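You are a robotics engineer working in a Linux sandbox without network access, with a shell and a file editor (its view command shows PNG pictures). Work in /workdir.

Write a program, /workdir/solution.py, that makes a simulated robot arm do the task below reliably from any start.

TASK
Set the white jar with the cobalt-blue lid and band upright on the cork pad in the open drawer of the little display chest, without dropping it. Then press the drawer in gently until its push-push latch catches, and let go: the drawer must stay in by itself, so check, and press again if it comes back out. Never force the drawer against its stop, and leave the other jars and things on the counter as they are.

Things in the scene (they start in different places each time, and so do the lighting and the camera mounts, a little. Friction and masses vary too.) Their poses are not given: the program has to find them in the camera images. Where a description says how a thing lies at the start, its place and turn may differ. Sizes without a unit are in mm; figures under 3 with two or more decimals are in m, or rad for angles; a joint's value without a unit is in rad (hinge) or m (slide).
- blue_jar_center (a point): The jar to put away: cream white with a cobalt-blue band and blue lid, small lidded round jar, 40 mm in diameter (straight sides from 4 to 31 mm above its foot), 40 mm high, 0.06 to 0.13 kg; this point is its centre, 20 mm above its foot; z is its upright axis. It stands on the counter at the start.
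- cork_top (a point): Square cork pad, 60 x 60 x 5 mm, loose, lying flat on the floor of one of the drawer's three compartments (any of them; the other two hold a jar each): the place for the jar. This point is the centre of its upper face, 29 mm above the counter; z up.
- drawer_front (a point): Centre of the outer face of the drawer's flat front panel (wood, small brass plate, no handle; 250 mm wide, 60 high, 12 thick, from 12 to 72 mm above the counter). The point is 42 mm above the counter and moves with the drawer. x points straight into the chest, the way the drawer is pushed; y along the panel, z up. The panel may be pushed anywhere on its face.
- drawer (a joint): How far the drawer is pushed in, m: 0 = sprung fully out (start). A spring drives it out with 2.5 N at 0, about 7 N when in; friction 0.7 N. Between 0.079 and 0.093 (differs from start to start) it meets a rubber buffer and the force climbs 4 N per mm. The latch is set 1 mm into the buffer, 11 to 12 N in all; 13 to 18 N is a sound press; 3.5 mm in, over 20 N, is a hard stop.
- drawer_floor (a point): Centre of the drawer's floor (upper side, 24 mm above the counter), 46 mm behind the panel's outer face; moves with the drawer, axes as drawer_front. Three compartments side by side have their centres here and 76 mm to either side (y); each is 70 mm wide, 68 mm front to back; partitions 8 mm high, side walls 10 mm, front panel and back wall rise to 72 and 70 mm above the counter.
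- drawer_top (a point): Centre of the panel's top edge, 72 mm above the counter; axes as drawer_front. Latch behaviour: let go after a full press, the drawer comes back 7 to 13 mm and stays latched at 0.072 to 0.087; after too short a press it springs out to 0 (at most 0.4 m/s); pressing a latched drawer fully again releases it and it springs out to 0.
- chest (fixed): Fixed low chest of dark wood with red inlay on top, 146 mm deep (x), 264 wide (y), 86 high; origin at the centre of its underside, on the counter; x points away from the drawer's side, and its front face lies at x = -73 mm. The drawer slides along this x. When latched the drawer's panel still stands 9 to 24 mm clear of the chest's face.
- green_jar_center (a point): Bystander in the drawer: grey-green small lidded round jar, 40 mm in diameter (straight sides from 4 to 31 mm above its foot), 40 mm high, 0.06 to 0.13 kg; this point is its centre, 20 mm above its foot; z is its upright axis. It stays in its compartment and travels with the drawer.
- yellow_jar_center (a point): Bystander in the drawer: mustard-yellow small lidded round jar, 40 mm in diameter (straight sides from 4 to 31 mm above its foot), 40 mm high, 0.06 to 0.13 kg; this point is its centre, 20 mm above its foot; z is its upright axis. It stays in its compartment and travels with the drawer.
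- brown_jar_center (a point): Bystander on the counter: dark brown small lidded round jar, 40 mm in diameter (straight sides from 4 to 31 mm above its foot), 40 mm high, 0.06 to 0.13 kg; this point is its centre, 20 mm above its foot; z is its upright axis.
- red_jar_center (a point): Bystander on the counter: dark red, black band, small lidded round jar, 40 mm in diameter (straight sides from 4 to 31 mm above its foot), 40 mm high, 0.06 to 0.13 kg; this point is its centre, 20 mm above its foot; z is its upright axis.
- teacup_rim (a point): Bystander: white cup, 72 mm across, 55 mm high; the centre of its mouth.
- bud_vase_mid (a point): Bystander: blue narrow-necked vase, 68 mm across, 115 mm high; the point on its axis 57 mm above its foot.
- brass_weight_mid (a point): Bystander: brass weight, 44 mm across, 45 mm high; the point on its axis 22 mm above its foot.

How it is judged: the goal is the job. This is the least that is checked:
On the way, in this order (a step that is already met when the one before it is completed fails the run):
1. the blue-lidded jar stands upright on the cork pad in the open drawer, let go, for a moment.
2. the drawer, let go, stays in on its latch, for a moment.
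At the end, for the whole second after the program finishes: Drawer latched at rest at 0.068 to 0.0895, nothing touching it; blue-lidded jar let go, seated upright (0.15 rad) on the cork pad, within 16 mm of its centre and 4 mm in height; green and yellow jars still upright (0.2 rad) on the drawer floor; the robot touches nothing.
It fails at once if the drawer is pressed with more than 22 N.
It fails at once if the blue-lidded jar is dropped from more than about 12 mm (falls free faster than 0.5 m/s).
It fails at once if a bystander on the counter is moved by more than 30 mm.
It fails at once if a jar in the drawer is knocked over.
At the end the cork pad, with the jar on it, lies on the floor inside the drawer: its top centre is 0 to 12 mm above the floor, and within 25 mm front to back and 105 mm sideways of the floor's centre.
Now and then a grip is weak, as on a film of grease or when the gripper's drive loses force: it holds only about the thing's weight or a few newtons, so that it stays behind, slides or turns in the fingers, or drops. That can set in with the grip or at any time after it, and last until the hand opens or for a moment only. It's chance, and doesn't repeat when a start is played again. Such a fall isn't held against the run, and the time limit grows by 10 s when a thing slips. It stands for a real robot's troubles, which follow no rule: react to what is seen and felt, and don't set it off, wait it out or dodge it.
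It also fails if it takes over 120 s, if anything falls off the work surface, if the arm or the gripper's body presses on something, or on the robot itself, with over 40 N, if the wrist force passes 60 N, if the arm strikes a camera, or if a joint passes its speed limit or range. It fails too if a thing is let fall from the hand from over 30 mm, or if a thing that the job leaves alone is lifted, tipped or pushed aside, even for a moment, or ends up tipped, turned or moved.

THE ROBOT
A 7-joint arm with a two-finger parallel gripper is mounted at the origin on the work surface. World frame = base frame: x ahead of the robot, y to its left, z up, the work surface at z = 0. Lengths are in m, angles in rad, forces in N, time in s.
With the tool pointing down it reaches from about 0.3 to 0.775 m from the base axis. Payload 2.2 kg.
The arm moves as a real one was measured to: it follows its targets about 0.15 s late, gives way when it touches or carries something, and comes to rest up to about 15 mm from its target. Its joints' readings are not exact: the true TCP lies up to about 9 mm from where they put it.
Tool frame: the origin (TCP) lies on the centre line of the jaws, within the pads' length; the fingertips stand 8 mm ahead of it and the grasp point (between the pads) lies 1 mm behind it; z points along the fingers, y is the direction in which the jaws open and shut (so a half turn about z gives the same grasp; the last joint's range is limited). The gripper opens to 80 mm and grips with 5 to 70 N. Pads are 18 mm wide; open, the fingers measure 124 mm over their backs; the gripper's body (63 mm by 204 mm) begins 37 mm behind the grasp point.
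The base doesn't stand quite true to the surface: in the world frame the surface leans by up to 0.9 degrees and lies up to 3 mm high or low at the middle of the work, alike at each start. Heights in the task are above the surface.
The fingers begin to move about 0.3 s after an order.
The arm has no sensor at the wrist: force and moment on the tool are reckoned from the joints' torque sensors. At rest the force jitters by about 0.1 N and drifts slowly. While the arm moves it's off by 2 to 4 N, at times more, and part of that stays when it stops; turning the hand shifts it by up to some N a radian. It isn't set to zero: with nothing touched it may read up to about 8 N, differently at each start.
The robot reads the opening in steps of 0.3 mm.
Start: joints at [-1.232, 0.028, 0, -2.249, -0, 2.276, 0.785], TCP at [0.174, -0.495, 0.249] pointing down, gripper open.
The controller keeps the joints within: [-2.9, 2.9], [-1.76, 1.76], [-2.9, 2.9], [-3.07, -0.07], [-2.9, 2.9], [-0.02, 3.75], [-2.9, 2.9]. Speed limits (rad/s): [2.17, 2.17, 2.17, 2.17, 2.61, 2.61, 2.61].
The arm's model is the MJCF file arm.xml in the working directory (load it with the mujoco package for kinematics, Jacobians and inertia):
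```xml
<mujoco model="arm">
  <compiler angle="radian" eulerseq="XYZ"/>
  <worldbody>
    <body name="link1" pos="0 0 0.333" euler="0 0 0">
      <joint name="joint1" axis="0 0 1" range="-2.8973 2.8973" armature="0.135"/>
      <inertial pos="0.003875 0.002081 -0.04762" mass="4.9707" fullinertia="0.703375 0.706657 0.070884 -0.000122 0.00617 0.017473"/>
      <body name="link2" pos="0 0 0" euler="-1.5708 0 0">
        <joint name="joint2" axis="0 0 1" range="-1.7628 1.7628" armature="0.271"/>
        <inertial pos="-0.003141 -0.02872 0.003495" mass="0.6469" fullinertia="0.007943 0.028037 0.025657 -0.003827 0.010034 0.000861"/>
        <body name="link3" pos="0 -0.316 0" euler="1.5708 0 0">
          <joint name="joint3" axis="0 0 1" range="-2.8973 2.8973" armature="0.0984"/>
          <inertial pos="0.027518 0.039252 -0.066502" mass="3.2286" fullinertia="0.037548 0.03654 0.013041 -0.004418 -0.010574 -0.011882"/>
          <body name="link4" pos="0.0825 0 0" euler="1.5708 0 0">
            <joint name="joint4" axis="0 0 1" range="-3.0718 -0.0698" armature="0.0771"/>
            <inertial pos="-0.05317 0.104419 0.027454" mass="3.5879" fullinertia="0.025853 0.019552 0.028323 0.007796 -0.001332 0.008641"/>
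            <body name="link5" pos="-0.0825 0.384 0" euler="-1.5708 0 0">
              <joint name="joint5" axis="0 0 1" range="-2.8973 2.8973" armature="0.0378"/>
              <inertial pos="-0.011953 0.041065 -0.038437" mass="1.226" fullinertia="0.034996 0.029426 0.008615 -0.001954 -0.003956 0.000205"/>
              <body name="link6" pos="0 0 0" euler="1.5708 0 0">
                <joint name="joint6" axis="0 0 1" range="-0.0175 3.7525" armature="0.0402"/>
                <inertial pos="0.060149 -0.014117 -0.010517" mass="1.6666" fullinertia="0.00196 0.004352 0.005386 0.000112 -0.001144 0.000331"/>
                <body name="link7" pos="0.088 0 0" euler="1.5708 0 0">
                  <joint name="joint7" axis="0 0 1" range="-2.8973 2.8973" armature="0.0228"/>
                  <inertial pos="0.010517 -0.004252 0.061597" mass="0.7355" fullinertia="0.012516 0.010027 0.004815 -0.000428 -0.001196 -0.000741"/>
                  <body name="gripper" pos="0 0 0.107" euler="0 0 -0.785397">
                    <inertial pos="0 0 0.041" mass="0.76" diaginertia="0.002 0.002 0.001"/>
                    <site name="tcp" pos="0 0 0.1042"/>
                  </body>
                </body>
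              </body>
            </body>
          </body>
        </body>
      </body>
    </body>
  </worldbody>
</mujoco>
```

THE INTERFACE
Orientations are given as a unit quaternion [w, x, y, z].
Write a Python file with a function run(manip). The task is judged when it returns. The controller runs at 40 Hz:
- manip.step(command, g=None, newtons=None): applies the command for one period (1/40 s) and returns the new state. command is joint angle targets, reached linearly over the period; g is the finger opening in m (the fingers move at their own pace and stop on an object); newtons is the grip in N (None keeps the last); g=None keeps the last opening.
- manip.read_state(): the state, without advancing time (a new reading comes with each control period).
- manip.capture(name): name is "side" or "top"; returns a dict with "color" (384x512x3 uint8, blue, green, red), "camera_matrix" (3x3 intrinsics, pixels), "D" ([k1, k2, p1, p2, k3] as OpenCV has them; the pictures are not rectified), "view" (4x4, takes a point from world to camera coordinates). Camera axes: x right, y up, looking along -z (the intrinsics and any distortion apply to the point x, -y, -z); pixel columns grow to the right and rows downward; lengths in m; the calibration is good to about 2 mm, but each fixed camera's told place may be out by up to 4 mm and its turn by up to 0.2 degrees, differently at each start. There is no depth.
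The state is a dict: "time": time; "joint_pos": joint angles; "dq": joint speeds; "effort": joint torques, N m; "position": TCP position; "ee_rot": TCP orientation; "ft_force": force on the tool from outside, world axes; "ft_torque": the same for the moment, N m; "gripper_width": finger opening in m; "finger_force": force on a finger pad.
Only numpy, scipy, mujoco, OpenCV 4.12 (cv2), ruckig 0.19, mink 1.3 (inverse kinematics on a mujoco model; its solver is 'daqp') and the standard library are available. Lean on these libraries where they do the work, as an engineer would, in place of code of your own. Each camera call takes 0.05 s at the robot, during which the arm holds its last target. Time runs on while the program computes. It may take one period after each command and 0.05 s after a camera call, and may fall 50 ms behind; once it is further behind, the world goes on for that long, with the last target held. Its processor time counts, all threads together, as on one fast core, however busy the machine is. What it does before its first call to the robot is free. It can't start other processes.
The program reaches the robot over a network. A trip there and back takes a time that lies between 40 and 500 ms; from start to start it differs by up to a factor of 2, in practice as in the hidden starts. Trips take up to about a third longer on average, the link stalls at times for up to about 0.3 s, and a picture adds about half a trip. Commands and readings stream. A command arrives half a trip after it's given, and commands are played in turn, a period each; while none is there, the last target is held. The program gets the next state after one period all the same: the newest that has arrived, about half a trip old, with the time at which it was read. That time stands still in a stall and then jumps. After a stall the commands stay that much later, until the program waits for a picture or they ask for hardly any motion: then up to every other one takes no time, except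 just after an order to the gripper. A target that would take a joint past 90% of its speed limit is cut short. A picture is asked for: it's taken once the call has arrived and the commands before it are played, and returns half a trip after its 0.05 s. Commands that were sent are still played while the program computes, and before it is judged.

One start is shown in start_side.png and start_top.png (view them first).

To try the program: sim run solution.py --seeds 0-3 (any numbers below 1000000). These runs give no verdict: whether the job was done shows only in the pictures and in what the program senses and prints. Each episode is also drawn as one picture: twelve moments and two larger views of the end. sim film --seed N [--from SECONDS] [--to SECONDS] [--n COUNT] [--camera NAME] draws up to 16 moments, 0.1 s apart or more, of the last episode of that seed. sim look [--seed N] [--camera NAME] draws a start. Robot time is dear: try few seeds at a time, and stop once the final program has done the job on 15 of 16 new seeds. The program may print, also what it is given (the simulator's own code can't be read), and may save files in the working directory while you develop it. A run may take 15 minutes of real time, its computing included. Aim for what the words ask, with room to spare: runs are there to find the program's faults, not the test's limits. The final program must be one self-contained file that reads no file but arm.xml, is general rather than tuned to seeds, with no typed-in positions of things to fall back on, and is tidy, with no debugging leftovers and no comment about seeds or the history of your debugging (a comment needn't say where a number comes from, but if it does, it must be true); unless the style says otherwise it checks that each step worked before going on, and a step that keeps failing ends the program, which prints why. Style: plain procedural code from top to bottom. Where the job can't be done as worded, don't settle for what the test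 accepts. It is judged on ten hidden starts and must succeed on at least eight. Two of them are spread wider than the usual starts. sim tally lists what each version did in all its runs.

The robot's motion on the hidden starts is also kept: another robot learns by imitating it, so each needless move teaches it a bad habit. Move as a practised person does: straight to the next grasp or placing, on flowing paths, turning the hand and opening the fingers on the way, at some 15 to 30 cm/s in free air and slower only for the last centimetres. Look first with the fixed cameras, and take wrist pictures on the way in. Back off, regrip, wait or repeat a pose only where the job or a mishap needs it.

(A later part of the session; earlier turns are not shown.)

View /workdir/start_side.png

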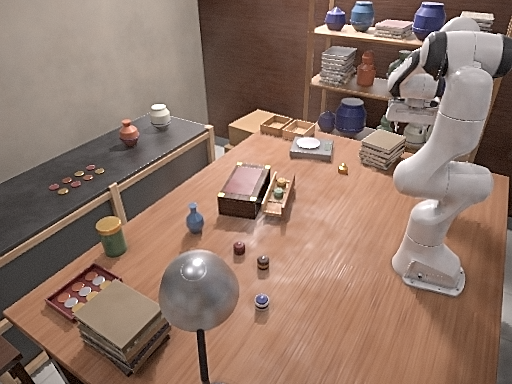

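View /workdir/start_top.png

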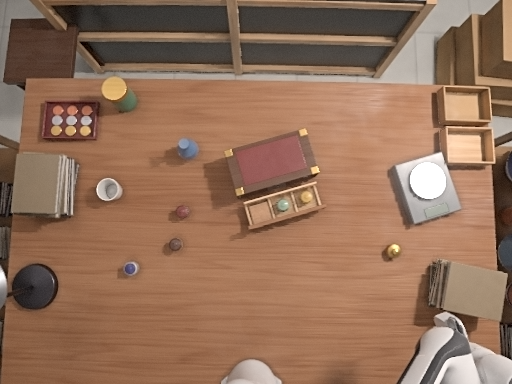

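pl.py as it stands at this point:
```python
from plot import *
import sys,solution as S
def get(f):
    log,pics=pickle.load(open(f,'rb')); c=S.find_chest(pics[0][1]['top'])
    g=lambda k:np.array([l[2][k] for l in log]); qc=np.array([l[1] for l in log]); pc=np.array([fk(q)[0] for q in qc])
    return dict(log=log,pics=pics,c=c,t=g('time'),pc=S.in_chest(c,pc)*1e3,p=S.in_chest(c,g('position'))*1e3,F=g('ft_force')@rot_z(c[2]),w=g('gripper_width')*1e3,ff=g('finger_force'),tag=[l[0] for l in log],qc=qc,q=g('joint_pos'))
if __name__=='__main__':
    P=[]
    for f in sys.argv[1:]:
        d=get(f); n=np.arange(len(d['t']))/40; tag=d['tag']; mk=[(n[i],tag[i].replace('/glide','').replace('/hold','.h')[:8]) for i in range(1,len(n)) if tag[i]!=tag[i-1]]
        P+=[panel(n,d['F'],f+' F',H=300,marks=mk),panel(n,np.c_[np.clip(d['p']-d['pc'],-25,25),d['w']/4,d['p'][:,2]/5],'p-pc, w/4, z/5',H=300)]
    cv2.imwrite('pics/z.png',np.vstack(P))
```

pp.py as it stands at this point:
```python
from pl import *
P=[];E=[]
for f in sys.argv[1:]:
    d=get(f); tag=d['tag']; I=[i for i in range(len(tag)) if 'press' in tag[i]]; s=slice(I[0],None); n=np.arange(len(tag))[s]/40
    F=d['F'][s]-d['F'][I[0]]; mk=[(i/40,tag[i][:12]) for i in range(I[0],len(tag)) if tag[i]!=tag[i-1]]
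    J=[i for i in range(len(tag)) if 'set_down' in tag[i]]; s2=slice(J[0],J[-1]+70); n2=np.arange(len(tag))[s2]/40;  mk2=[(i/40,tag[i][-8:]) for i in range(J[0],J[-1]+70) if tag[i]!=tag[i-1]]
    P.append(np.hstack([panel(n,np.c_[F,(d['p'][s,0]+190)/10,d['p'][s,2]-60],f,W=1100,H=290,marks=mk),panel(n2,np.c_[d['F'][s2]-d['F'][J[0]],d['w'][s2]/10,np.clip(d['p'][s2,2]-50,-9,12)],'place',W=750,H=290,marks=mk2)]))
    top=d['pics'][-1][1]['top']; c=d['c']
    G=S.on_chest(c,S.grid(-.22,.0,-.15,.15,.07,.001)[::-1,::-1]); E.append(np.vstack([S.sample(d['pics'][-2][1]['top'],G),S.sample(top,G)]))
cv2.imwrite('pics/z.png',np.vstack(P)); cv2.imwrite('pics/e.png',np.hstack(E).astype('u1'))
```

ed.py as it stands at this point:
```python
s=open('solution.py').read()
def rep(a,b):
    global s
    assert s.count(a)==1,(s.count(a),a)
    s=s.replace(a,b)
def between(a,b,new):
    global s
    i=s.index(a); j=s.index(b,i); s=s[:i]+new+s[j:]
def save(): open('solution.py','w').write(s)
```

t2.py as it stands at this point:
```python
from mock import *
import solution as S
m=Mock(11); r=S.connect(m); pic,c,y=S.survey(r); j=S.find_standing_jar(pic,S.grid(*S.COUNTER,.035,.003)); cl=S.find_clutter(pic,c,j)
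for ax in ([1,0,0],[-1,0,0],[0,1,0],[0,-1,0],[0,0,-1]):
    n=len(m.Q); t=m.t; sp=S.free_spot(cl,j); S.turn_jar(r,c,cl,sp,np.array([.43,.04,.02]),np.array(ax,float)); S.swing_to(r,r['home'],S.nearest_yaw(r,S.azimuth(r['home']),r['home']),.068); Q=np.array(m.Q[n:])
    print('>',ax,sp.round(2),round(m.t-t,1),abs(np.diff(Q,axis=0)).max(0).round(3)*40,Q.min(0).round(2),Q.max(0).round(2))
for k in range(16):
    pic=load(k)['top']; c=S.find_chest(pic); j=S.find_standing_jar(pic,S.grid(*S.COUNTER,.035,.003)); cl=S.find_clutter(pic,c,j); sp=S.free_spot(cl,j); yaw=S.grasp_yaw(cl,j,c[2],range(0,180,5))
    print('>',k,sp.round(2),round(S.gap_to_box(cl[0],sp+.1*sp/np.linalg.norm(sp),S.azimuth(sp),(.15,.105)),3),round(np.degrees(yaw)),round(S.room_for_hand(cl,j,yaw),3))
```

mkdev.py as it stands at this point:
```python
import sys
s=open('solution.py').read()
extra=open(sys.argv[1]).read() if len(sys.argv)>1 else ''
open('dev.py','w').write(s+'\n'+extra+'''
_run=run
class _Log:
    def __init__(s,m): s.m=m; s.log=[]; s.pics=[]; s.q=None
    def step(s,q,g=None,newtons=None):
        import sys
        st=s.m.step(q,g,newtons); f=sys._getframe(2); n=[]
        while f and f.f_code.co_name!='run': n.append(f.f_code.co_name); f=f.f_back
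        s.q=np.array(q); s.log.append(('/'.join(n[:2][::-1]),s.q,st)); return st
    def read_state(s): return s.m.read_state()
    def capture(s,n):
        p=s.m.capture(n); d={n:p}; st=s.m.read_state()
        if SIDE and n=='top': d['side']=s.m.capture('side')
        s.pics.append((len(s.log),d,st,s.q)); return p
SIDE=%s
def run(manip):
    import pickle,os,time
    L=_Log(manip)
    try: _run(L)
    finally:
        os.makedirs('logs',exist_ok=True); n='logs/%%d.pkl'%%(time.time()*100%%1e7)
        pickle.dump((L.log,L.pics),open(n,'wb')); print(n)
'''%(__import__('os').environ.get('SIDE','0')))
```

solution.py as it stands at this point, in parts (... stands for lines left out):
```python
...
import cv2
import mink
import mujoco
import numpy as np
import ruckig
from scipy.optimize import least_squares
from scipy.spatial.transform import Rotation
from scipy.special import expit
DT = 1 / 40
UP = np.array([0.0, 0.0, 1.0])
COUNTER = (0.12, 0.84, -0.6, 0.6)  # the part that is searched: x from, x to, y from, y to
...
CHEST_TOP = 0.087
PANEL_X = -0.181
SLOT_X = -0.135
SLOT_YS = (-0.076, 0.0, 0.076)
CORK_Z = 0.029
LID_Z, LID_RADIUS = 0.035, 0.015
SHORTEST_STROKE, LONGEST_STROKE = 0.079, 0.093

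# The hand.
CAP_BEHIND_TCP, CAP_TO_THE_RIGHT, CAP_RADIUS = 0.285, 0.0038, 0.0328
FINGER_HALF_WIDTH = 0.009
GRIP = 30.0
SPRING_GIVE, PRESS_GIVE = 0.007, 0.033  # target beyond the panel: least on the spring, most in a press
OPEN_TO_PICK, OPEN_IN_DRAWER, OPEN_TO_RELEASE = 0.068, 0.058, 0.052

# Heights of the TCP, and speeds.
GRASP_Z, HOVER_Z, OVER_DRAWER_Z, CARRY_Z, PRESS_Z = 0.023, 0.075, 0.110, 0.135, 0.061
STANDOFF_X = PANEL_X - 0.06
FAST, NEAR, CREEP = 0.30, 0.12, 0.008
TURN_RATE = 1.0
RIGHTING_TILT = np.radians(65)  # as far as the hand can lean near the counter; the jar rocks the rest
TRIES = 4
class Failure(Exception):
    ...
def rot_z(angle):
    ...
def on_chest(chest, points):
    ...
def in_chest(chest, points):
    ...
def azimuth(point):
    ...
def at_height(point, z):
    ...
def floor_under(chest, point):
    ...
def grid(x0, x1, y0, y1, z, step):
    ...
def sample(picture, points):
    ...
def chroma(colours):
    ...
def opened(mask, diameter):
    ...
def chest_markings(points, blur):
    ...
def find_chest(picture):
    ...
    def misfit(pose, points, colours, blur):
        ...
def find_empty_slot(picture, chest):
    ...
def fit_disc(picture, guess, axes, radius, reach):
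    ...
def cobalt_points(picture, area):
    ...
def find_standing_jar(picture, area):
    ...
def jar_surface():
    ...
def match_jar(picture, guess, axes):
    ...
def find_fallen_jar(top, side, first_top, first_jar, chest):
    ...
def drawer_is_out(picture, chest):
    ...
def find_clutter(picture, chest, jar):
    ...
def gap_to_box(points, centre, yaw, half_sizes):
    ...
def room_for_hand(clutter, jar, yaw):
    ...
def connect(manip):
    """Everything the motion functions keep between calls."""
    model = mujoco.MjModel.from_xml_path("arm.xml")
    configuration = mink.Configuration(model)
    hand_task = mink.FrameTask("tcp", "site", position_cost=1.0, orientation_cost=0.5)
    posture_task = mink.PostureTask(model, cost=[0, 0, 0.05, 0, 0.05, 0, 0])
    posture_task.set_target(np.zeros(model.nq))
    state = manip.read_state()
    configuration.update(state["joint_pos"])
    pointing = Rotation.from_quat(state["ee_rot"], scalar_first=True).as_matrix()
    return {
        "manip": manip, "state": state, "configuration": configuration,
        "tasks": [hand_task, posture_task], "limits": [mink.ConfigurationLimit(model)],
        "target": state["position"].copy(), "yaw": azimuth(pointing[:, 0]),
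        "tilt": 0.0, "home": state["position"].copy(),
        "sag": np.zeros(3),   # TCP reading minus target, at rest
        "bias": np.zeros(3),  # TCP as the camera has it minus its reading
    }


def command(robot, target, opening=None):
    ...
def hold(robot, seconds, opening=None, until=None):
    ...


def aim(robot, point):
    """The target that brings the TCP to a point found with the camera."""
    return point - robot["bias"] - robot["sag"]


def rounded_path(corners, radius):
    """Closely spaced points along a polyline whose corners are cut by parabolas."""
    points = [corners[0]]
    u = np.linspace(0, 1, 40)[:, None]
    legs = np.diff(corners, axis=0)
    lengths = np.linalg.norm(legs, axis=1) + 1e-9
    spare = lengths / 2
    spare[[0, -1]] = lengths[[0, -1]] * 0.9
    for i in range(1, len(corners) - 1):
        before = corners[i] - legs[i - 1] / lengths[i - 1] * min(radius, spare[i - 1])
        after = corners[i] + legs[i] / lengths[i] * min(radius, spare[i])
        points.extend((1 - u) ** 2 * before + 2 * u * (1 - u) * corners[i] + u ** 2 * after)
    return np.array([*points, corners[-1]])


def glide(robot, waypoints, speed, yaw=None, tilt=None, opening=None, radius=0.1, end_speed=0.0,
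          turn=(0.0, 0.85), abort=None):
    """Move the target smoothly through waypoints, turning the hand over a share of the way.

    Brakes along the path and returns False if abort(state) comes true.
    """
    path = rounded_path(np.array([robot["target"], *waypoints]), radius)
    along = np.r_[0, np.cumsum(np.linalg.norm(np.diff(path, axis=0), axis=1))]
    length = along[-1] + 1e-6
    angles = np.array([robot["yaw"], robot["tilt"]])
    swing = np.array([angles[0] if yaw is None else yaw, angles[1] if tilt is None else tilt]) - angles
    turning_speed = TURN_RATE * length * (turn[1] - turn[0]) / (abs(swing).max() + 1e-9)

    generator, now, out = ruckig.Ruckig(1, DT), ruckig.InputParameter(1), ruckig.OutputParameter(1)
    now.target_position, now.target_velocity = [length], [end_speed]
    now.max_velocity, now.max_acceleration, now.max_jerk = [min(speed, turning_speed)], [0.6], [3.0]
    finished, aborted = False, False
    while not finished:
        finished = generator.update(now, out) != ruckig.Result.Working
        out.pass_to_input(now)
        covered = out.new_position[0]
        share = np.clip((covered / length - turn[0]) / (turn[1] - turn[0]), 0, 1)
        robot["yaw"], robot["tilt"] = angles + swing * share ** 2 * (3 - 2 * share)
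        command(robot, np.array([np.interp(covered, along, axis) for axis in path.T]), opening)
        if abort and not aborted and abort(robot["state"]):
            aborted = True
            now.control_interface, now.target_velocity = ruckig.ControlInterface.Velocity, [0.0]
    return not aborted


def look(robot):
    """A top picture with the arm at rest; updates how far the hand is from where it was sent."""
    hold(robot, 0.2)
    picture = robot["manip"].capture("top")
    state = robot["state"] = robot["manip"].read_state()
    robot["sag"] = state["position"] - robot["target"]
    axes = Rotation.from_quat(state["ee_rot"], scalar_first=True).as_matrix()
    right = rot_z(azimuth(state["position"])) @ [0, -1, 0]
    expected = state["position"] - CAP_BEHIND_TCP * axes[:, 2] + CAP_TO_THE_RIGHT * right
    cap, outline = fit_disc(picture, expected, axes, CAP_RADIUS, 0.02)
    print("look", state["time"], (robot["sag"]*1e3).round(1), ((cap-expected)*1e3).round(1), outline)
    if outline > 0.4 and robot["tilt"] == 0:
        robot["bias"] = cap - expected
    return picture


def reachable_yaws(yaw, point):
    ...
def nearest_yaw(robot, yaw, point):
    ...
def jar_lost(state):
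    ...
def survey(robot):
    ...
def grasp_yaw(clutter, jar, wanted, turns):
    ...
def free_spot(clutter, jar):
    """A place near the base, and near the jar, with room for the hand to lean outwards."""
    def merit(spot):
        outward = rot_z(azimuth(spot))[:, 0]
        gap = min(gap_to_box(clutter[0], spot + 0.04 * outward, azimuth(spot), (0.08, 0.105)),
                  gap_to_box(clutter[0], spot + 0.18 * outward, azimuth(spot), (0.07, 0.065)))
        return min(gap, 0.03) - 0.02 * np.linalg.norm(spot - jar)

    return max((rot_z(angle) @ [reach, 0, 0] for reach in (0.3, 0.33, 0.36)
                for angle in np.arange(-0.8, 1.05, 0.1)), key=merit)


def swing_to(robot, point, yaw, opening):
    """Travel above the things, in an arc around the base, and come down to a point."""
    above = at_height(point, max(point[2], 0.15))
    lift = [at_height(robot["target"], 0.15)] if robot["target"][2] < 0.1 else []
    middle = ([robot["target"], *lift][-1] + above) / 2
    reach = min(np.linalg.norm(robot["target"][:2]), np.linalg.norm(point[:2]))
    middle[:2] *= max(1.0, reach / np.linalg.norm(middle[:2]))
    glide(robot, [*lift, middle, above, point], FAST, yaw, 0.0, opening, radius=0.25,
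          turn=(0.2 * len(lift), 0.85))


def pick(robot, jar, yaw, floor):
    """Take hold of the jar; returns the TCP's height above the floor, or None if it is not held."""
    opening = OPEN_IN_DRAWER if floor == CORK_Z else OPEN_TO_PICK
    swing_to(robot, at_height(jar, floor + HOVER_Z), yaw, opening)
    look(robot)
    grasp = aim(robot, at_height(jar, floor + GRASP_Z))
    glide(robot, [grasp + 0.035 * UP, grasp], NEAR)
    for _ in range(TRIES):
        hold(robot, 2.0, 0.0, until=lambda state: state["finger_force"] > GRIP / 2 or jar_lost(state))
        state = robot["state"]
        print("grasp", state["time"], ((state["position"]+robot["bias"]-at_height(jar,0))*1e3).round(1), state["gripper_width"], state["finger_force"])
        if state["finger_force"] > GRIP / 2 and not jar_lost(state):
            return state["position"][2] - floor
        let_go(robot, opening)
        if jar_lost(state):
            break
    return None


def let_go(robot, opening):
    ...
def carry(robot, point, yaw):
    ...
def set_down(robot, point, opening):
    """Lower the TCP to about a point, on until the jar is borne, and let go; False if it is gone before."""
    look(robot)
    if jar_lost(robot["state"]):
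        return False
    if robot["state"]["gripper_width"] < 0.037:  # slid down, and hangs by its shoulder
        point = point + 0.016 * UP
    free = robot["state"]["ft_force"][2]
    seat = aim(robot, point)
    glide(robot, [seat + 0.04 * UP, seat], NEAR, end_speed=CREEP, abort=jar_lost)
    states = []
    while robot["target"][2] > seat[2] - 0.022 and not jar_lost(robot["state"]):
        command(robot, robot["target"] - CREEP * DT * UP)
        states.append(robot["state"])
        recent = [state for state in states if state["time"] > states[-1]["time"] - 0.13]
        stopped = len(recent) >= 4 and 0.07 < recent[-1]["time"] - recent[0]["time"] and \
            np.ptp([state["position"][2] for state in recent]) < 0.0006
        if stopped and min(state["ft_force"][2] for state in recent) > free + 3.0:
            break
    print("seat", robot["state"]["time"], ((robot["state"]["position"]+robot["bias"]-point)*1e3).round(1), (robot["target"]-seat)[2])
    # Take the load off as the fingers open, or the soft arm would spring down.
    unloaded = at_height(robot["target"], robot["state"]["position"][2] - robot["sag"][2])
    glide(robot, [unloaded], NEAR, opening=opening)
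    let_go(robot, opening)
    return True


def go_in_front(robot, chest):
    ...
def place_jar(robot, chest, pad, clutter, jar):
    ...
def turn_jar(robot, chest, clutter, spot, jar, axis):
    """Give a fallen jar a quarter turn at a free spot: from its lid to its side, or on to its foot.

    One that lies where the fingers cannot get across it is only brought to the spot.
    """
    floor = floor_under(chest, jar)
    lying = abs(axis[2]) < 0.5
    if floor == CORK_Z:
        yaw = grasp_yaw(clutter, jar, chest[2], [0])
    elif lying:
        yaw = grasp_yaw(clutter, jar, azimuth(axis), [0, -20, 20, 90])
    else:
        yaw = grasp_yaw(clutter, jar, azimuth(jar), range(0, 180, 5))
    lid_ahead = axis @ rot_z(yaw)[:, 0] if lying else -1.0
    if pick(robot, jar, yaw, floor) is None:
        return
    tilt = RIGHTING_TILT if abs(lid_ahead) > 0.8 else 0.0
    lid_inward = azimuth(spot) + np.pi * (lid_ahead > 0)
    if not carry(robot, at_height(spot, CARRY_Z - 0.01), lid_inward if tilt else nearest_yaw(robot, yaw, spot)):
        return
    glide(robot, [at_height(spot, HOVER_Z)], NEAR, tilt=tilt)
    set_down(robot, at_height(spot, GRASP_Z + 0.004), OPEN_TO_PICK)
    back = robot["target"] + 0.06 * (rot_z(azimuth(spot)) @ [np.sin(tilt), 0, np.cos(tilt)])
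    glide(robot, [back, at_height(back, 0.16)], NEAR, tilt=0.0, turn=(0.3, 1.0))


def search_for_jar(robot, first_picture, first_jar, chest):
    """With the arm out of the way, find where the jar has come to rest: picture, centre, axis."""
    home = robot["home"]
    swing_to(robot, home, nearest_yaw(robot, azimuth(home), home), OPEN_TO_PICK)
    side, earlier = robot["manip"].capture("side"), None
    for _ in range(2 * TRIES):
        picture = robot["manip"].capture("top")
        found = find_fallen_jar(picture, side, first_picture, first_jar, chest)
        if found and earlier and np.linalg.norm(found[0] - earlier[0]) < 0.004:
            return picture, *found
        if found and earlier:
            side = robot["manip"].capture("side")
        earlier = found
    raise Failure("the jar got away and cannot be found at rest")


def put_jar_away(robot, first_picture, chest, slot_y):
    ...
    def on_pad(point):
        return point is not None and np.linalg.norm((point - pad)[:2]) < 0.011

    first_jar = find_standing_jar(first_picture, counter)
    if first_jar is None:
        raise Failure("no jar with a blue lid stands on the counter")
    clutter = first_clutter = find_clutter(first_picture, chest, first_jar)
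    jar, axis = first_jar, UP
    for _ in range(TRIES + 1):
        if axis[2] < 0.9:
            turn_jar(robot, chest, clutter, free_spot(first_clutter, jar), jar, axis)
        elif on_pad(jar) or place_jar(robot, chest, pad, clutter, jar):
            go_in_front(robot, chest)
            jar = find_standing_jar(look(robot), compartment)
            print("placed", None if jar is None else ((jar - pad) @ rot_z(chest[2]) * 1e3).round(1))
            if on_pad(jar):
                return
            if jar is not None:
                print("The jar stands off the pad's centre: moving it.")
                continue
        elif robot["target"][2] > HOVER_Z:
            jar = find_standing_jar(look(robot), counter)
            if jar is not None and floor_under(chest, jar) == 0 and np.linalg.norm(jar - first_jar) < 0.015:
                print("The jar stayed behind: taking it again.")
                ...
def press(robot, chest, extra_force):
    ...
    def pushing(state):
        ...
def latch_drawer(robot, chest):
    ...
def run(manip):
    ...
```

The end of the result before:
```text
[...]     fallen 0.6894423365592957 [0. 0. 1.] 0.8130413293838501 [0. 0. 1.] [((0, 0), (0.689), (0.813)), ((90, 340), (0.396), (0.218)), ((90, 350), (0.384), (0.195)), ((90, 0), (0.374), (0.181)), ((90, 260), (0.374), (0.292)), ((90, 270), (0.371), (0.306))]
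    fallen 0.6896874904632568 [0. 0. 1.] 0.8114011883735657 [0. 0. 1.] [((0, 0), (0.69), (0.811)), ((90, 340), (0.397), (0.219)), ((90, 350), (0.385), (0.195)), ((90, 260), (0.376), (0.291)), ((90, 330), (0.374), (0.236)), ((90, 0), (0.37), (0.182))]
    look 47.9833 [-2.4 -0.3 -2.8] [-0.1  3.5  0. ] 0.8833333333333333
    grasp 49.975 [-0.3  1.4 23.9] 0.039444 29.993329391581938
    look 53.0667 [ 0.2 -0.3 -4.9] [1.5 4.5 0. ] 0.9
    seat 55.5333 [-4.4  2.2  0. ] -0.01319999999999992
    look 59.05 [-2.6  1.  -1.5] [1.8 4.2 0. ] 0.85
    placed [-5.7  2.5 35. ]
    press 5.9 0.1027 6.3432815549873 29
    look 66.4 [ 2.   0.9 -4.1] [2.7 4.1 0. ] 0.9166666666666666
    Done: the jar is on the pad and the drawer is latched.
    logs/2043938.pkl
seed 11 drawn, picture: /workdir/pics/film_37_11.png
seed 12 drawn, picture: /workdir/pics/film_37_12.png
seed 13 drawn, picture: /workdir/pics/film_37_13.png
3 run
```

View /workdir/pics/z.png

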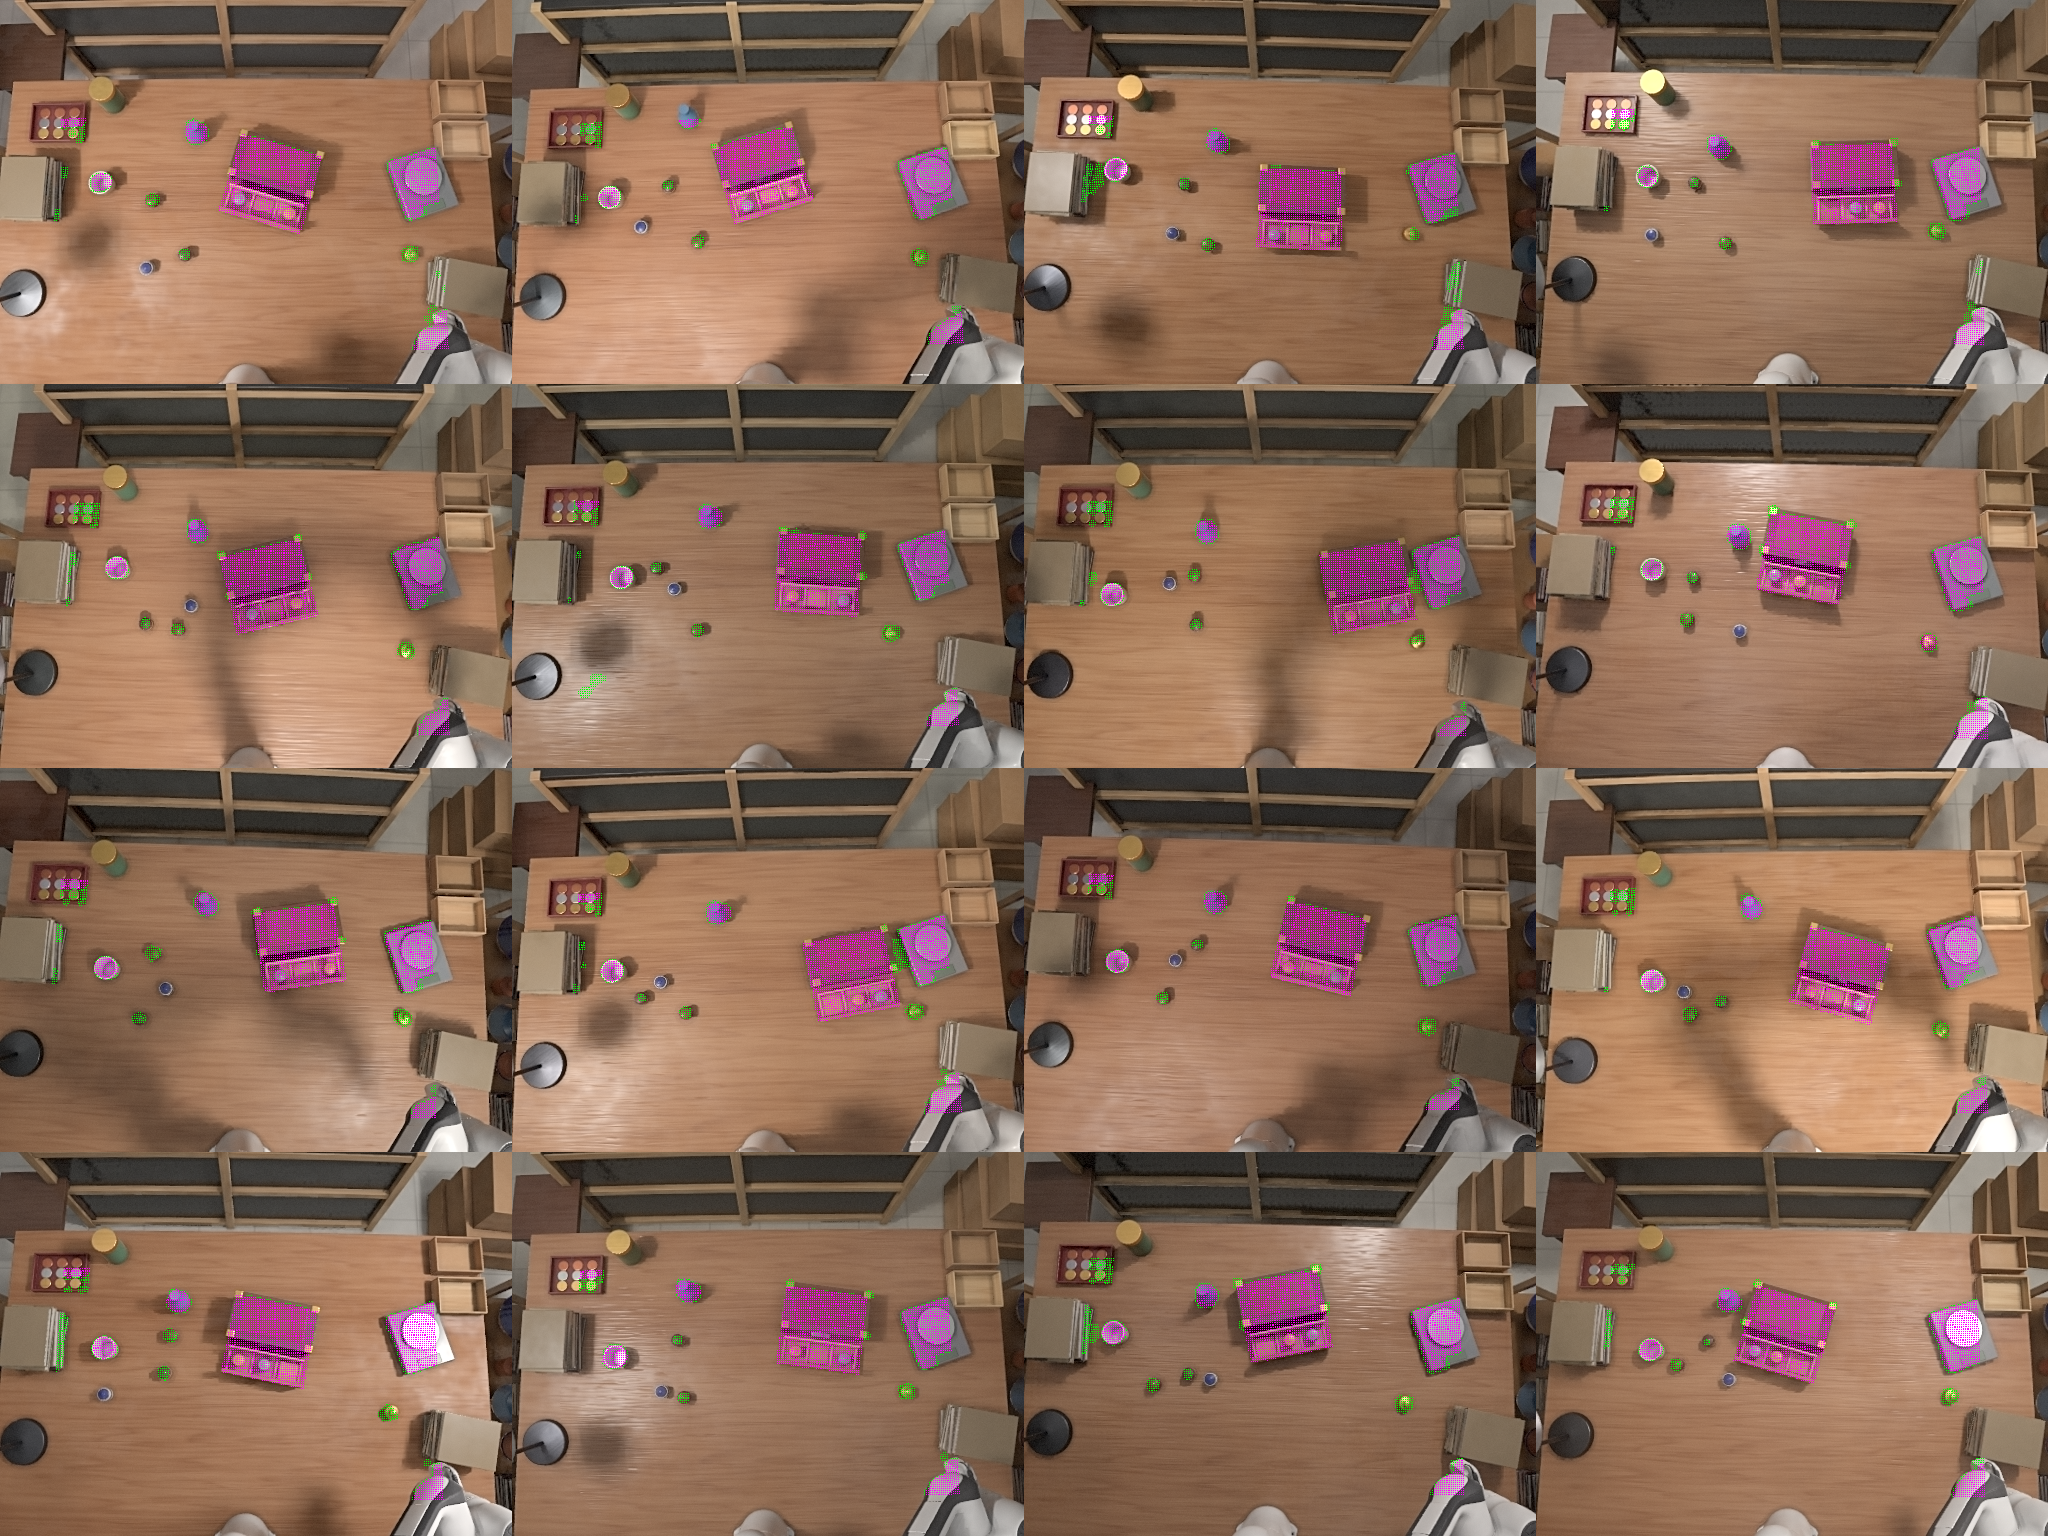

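```bash
cd /workdir; sim film --seed 13 --from 24 --to 39 --n 16 --camera side; python - <<'E'
from pl import *
for f in ('2044494','2043938'):
    d=get(f'logs/{f}.pkl'); dq=np.array([l[2]['dq'] for l in d['log']]); i,j=np.unravel_index(abs(dq).argmax(),dq.shape); print(d['tag'][i],d['t'][i],j,dq[i,j],abs(np.diff(d['qc'][i-40:i,j])).max()*40, np.diff(d['t'][i-20:i]).max(), d['q'].min(0).round(2))
E
python pp.py logs/{2044494,2047203,2043938}.pkl; python pl.py logs/2043938.pkl
```

View /workdir/pics/z.png

```text
picture: /workdir/pics/part_0_13.png
glide/command 44.2 6 2.381913542148466 2.55731083001006 0.04169999999999874 [-1.23 -0.72 -0.02 -3.07 -0.    1.59 -2.53]
glide/command 46.15 6 2.151109808999238 2.1513813740669097 0.04169999999999874 [-1.23 -0.38 -0.02 -2.93 -0.    1.48 -2.47]
```

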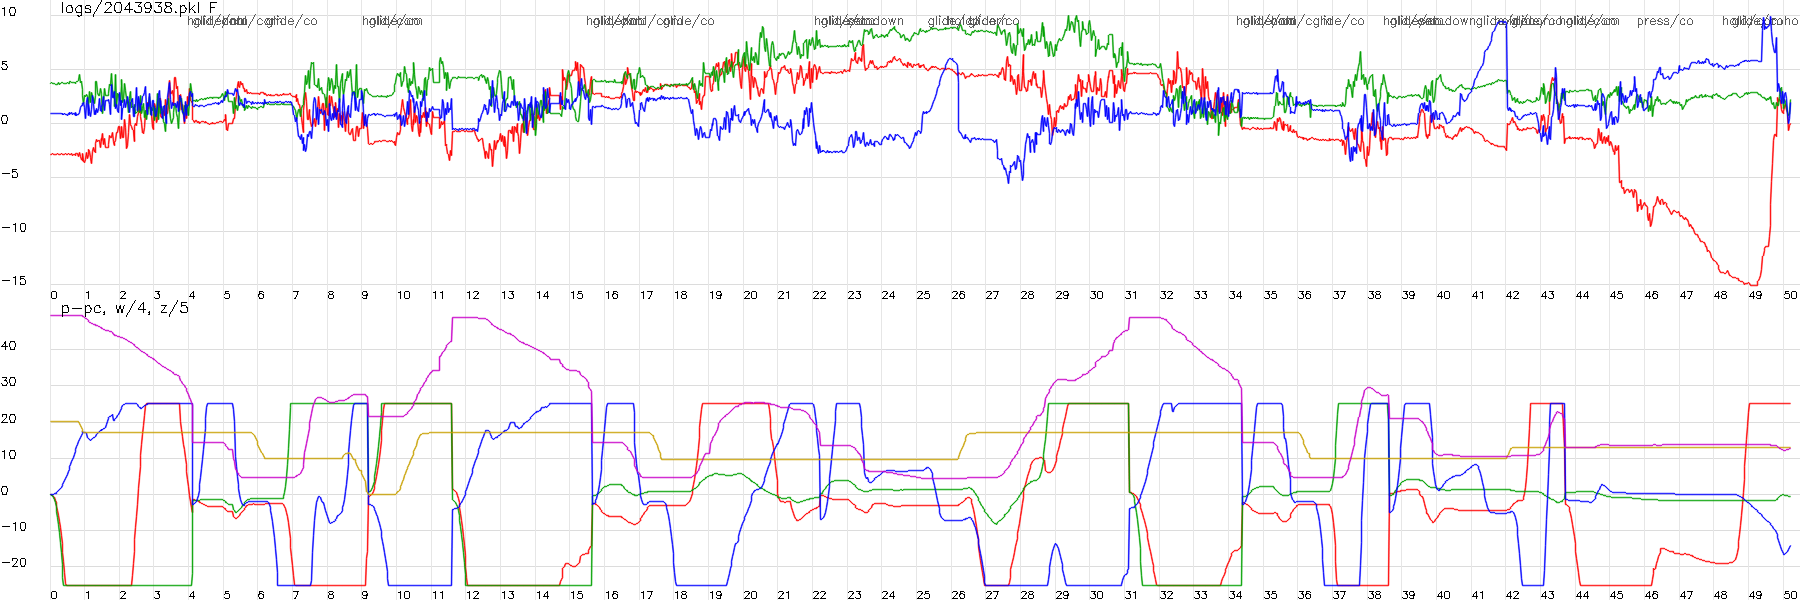

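View /workdir/pics/part_0_13.png

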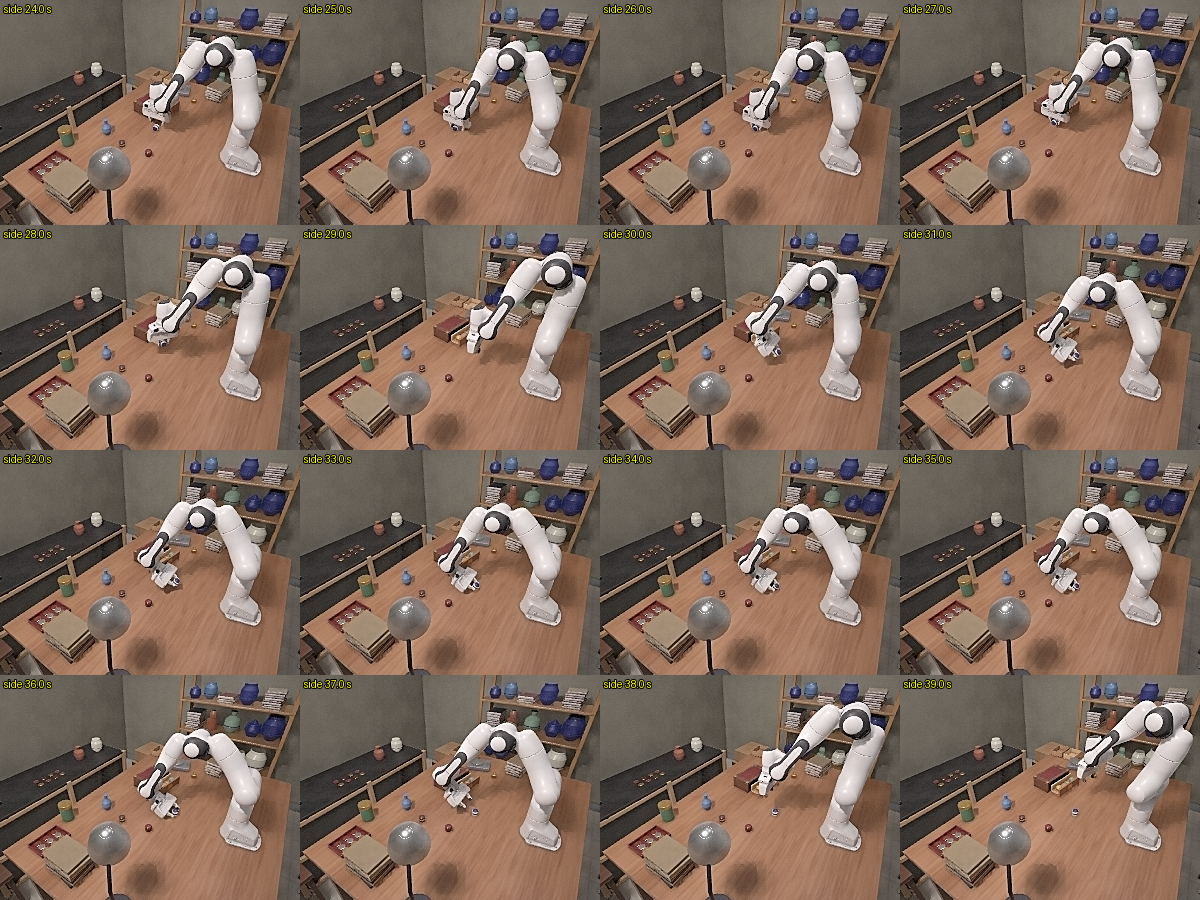

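```bash
cd /workdir; python - <<'E'
from ed import *
rep('mink.ConfigurationLimit(model)','mink.ConfigurationLimit(model, min_distance_from_limits=0.06)')
rep('''    turning_speed = TURN_RATE * length * (turn[1] - turn[0]) / (abs(swing).max() + 1e-9)
''','''    wrist_swing = max(*abs(swing), abs(swing[0] - azimuth(path[-1]) + azimuth(path[0])), 1e-9)
    turning_speed = TURN_RATE * length * (turn[1] - turn[0]) / wrist_swing
''')
rep('''    reach = min(np.linalg.norm(robot["target"][:2]), np.linalg.norm(point[:2]))
''','''    reach = 0.33 + 0.06 * abs(azimuth(point) - azimuth(robot["target"]))
''')
rep('''for reach in (0.3, 0.33, 0.36)
                for angle in np.arange(-0.8, 1.05, 0.1)), key=merit)''','''for reach in (0.32, 0.34, 0.36)
                for angle in np.arange(-0.6, 1.05, 0.1)), key=merit)''')
rep('swing_to(robot, home, nearest_yaw(robot, azimuth(home), home), OPEN_TO_PICK)','swing_to(robot, home, azimuth(home), OPEN_TO_PICK)')
rep('< 0.030','< 0.02')
rep('at_height(spot, GRASP_Z + 0.004)','at_height(spot, GRASP_Z)')
rep('''def rounded_path''','''def aim_down(robot, point):
    """Likewise at the end of a descent, where the joints' friction holds the hand a little inwards."""
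    outward = rot_z(azimuth(point))[:, 0]
    return aim(robot, point) + (robot["sag"] @ outward + DESCENT_GIVE) * outward


def rounded_path''')
rep('grasp = aim(robot','grasp = aim_down(robot')
rep('seat = aim(robot','seat = aim_down(robot')
rep('''SPRING_GIVE, PRESS_GIVE = 0.007, 0.033  # target beyond the panel: least on the spring, most in a press
''','''
# How far the soft arm stays behind its target.
DESCENT_GIVE = 0.0035  # towards the base, when it comes down
SPRING_GIVE = 0.007    # at least, against the drawer's spring
PRESS_GIVE = 0.033     # at most, in a sound press
''')
rep('''    state = robot["state"] = robot["manip"].read_state()
''','''    robot["state"] = robot["manip"].read_state()
    if not at_rest(robot["state"]):
        hold(robot, 0.6, until=at_rest)
    state = robot["state"]
''')
rep('def look(','''def at_rest(state):
    return abs(state["dq"]).max() < 0.04


def look(''')
between('    side, earlier = robot','    raise Failure("the jar got away','''    earlier = None
    for _ in range(2 * TRIES):
        side, top = robot["manip"].capture("side"), robot["manip"].capture("top")
        found = find_fallen_jar(top, side, first_picture, first_jar, chest)
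        if found:
            centre, axis = found
            may_roll = abs(axis[2]) < 0.5
            if not may_roll or (earlier is not None and np.linalg.norm(centre - earlier) < 0.004):
                return top, centre, axis
            earlier = centre
''')
rep(''' == 0 and np.linalg.norm(jar - first_jar) < 0.015:
                print("The jar stayed behind: taking it again.")''',''' == 0:
                print("The jar slipped out and stands on the counter: taking it again.")
                clutter = first_clutter''')
save()
E
python t2.py | grep '>' | head -5; python - <<'E'
import pickle,glob,numpy as np
print(np.sort([abs(p[2]['dq']).max() for f in glob.glob('logs/*') for p in pickle.load(open(f,'rb'))[1][1:]]).round(3)[-15:])
E
cat > stage.py <<'E'
_command=command; _st={'n':None}; _press=press
def command(robot,target,opening=None):
    import sys
    s=robot['state']
    if _st['n'] is None and TRIG(robot,sys._getframe(2).f_code.co_name): _st['n']=0; print('staged', s['time'])
    if _st['n'] is not None:
        _st['n']+=1
        if _st['n']==AT: opening=0.046
        if _st['n']==AT+DUR: opening=0.0
    return _command(robot,target,opening)
def press(robot,chest,extra):
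    if WEAK and 'p' not in _st: _st['p']=1; extra=0.3
    return _press(robot,chest,extra)
E
mk(){ (cat stage.py; echo "TRIG=lambda r,n: n=='$2'; AT=$3; DUR=$4; WEAK=$5") > x.py; python mkdev.py x.py; mv dev.py dev_$1.py; }
mk a carry 1 22 1; mk b set_down 1 10 0; mk c carry 25 10 0
(sim run dev_a.py --seeds 14; sim run dev_b.py --seeds 15; sim run dev_c.py --seeds 12) | sed 's/np.float64//g' | cut -c1-200
```

```text
> [1, 0, 0] [0.21 0.27 0.  ] 21.6 [0.88 1.12 0.   1.2  0.   1.64 1.32] [-1.23 -0.38 -0.   -2.92 -0.    1.5  -2.52] [ 0.9   0.79  0.   -1.87 -0.    2.95  1.24]
> [-1, 0, 0] [0.21 0.27 0.  ] 17.4 [0.88 1.12 0.   1.2  0.   1.64 0.92] [-1.23 -0.38 -0.   -2.92 -0.    1.5  -2.52] [ 0.9   0.79  0.   -1.87 -0.    2.95 -1.9 ]
> [0, 1, 0] [0.21 0.27 0.  ] 18.5 [0.88 1.12 0.   1.2  0.   1.64 1.16] [-1.23 -0.38 -0.   -2.92 -0.    1.5  -2.52] [ 0.9   0.79  0.   -1.87 -0.    2.95 -1.03]
> [0, -1, 0] [0.21 0.27 0.  ] 25.7 [0.88 1.12 0.   1.2  0.   1.64 1.36] [-1.23 -0.38 -0.   -2.92 -0.    1.5  -2.52] [ 0.9   0.79  0.   -1.87 -0.    2.95  2.11]
> [0, 0, -1] [0.21 0.27 0.  ] 20.9 [0.72 1.12 0.   1.2  0.   1.64 1.32] [-1.23 -0.38 -0.   -2.92 -0.    1.5  -2.36] [ 0.9   0.79  0.   -1.87 -0.    2.95  1.67]
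[0.003 0.004 0.004 0.004 0.004 0.004 0.004 0.004 0.004 0.005 0.005 0.007
 0.009 0.013 0.024]
seed 14: ran (47.35 s, 0.54 s of it while the program computed)
  peaks (forces smoothed over 0.04 s; joint_speed as a share of its limit): {'wrist_N': 17.22, 'joint_speed': 0.35}
  printed:
    look 5.3167 [-1.8 -1.1 -3. ] [-4.8  3.6  0. ] 0.8833333333333333
    grasp 7.3583 [ 0.4  2.  23.9] 0.039098 29.97790461871773
    staged 7.3583
    look 10.1333 [-1.1  0.3 -2.6] [-3.9  5.3  0. ] 0.9833333333333333
    look 11.2333 [-1.1  0.3 -2.6] [-3.2  5.5  0. ] 1.0
    The jar is not on the pad: looking for it.
    fallen 0.7605918645858765 [0. 0. 1.] 0.5529636740684509 [-0.77  0.64  0.  ] [((0, 0), (0.761), (0.441)), ((90, 220), (0.341), (0.228)), ((90, 230), (0.337), (0.215)), ((90, 210), (0.331), (0.254))
    look 20.7917 [-1.8 -1.1 -3. ] [-4.3  4.1  0. ] 0.8166666666666667
    grasp 22.8583 [ 0.4  2.  23.9] 0.039098 29.98089442960918
    look 25.6833 [-1.3  0.5 -3.8] [-3.9  5.3  0. ] 0.9833333333333333
    seat 27.9667 [-0.8  0.2 -0.8] -0.011799999999999929
    look 31.6917 [-2.6  0.4 -1.7] [-2.7  6.   0. ] 0.9833333333333333
    placed [-1.6  1.4 35. ]
    press 1.6 0.0865 6.915183259500121 3
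    look 36.6167 [ 1.7  0.7 -4.1] [-2.2  6.1  0. ] 1.0
    The drawer came back out.
    press 6.5 0.1172 8.144736640691681 64
    look 45.775 [ 2.3  1.1 -5.1] [-1.1  6.3  0. ] 0.9666666666666667
    Done: the jar is on the pad and the drawer is latched.
    logs/2068315.pkl
seed 14 drawn, picture: /workdir/pics/film_38_14.png
1 run
seed 15: ran (24.62 s, 0.22 s of it while the program computed)
  peaks (forces smoothed over 0.04 s; joint_speed as a share of its limit): {'wrist_N': 27.14, 'joint_speed': 0.34}
  printed:
    look 5.0333 [-2.1 -1.3 -3.2] [-2.3  2.   0. ] 0.85
    grasp 6.9333 [ 0.1  1.4 24. ] 0.039098 29.977103052078746
    look 9.6417 [-3.3  0.8 -2.5] [-2.   4.1  0. ] 1.0
    staged 9.6417
    seat 11.1 [ 2.4 -6.3 23.1] -0.004799999999999971
    look 14.725 [-2.7 -0.3 -2.1] [-1.9  3.4  0. ] 0.9833333333333333
    placed [-5.5 -9.4 35. ]
    press 5.8 0.1107 7.988395317205952 64
    look 23.1 [ 1.2 -0.8 -4.1] [-1.1  3.3  0. ] 0.9666666666666667
    Done: the jar is on the pad and the drawer is latched.
    logs/2072878.pkl
seed 15 drawn, picture: /workdir/pics/film_39_15.png
1 run
seed 12: ran (100.08 s, 3.89 s of it while the program computed)
  peaks (forces smoothed over 0.04 s; joint_speed as a share of its limit): {'wrist_N': 14.78, 'joint_speed': 0.61}
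  printed:
    look 5.6583 [-1.9 -2.  -3. ] [ 0.2 -3.1  0. ] 0.6833333333333333
    grasp 7.55 [ 0.   0.  24.1] 0.039444 29.887548199477152
    staged 7.55
    look 10.95 [-2.8  1.  -2.8] [-0.7  2.5  0. ] 0.95
    The jar is not on the pad: looking for it.
    fallen 0.9027487635612488 [-0.   -0.31 -0.95] 0.2824043929576874 [0.94 0.34 0.  ] [((162, 270), (0.903), (0.213)), ((180, 0), (0.884), (0.231)), ((162, 315), (0.883), (0.237)), ((162, 225), (0.874
    look 20.075 [-1.6 -1.3 -2.8] [-0.2 -0.8  0. ] 0.6833333333333333
    grasp 21.875 [ 0.6  0.4 24.1] 0.043942 27.954754274105653
    look 26.0667 [ 0.1  0.6 -7. ] [4. 0. 0.] 0.0
    seat 29.05 [ 0.9  1.2 -1.9] -0.017399999999999922
    The jar is not on the pad: looking for it.
    fallen 0.8892408013343811 [-0.5  -0.87  0.  ] 0.6190370321273804 [-0.64 -0.77  0.  ] [((90, 240), (0.889), (0.606)), ((90, 230), (0.843), (0.619)), ((90, 250), (0.74), (0.539)), ((90, 60), (0.629)
    fallen 0.888260543346405 [-0.5  -0.87  0.  ] 0.6121318340301514 [-0.64 -0.77  0.  ] [((90, 240), (0.888), (0.602)), ((90, 230), (0.843), (0.612)), ((90, 250), (0.74), (0.537)), ((90, 220), (0.632)
    look 43.3167 [-2.1 -1.9 -3.3] [0.2 1.3 0. ] 0.8
    grasp 45.1667 [-0.3  0.8 24.3] 0.03979 29.99055910934942
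    look 48.0083 [-4.4 -0.4 -2.7] [-1.7  0.3  0. ] 0.8
    seat 49.675 [-0.4  0.4  1.1] -0.006999999999999958
    The jar is not on the pad: looking for it.
    fallen 0.8895031213760376 [-0.5  -0.87  0.  ] 0.6260657906532288 [0.5  0.87 0.  ] [((90, 240), (0.89), (0.588)), ((90, 230), (0.794), (0.597)), ((90, 250), (0.767), (0.524)), ((90, 60), (0.631), (
    fallen 0.8878666758537292 [-0.5  -0.87  0.  ] 0.622694730758667 [0.5  0.87 0.  ] [((90, 240), (0.888), (0.587)), ((90, 230), (0.792), (0.596)), ((90, 250), (0.764), (0.523)), ((90, 60), (0.632), (
    look 63.2333 [-2.2 -1.9 -3.2] [0.4 2.  0. ] 0.8333333333333334
    grasp 65.1 [-0.4  0.9 24.6] 0.03979 29.923643624315446
    look 67.85 [-2.4 -3.  -2.5] [0.1 1.6 0. ] 0.8166666666666667
    seat 69.675 [-0.6  0.6  1.5] -0.00819999999999995
    The jar is not on the pad: looking for it.
    fallen 0.8987193703651428 [-0.5  -0.87  0.  ] 0.6208851337432861 [0.34 0.94 0.  ] [((90, 240), (0.899), (0.578)), ((90, 250), (0.801), (0.532)), ((90, 230), (0.778), (0.582)), ((90, 60), (0.633), 
    fallen 0.8995549082756042 [-0.5  -0.87  0.  ] 0.618964672088623 [0.34 0.94 0.  ] [((90, 240), (0.9), (0.582)), ((90, 250), (0.802), (0.536)), ((90, 230), (0.779), (0.585)), ((90, 60), (0.635), (0.
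    look 82.85 [-2.2 -1.9 -3.2] [-0.   1.5  0. ] 0.7666666666666667
    grasp 84.75 [-0.2  1.  24. ] 0.03979 29.98809795705548
    look 87.5 [-2.7 -3.3 -1.9] [0.3 1.8 0. ] 0.8166666666666667
    seat 89.125 [-0.6  0.7  0.9] -0.00659999999999996
    The jar is not on the pad: looking for it.
    fallen 0.9022546410560608 [-0.5  -0.87  0.  ] 0.6214413642883301 [0.5  0.87 0.  ] [((90, 240), (0.902), (0.574)), ((90, 250), (0.798), (0.527)), ((90, 230), (0.788), (0.575)), ((90, 60), (0.627), 
    fallen 0.9015737771987915 [-0.5  -0.87  0.  ] 0.6220669746398926 [0.5  0.87 0.  ] [((90, 240), (0.902), (0.573)), ((90, 250), (0.797), (0.526)), ((90, 230), (0.789), (0.574)), ((90, 60), (0.63), (
    Stopped: the jar could not be set on the pad
    logs/2087959.pkl
seed 12 drawn, picture: /workdir/pics/film_40_12.png
1 run
```

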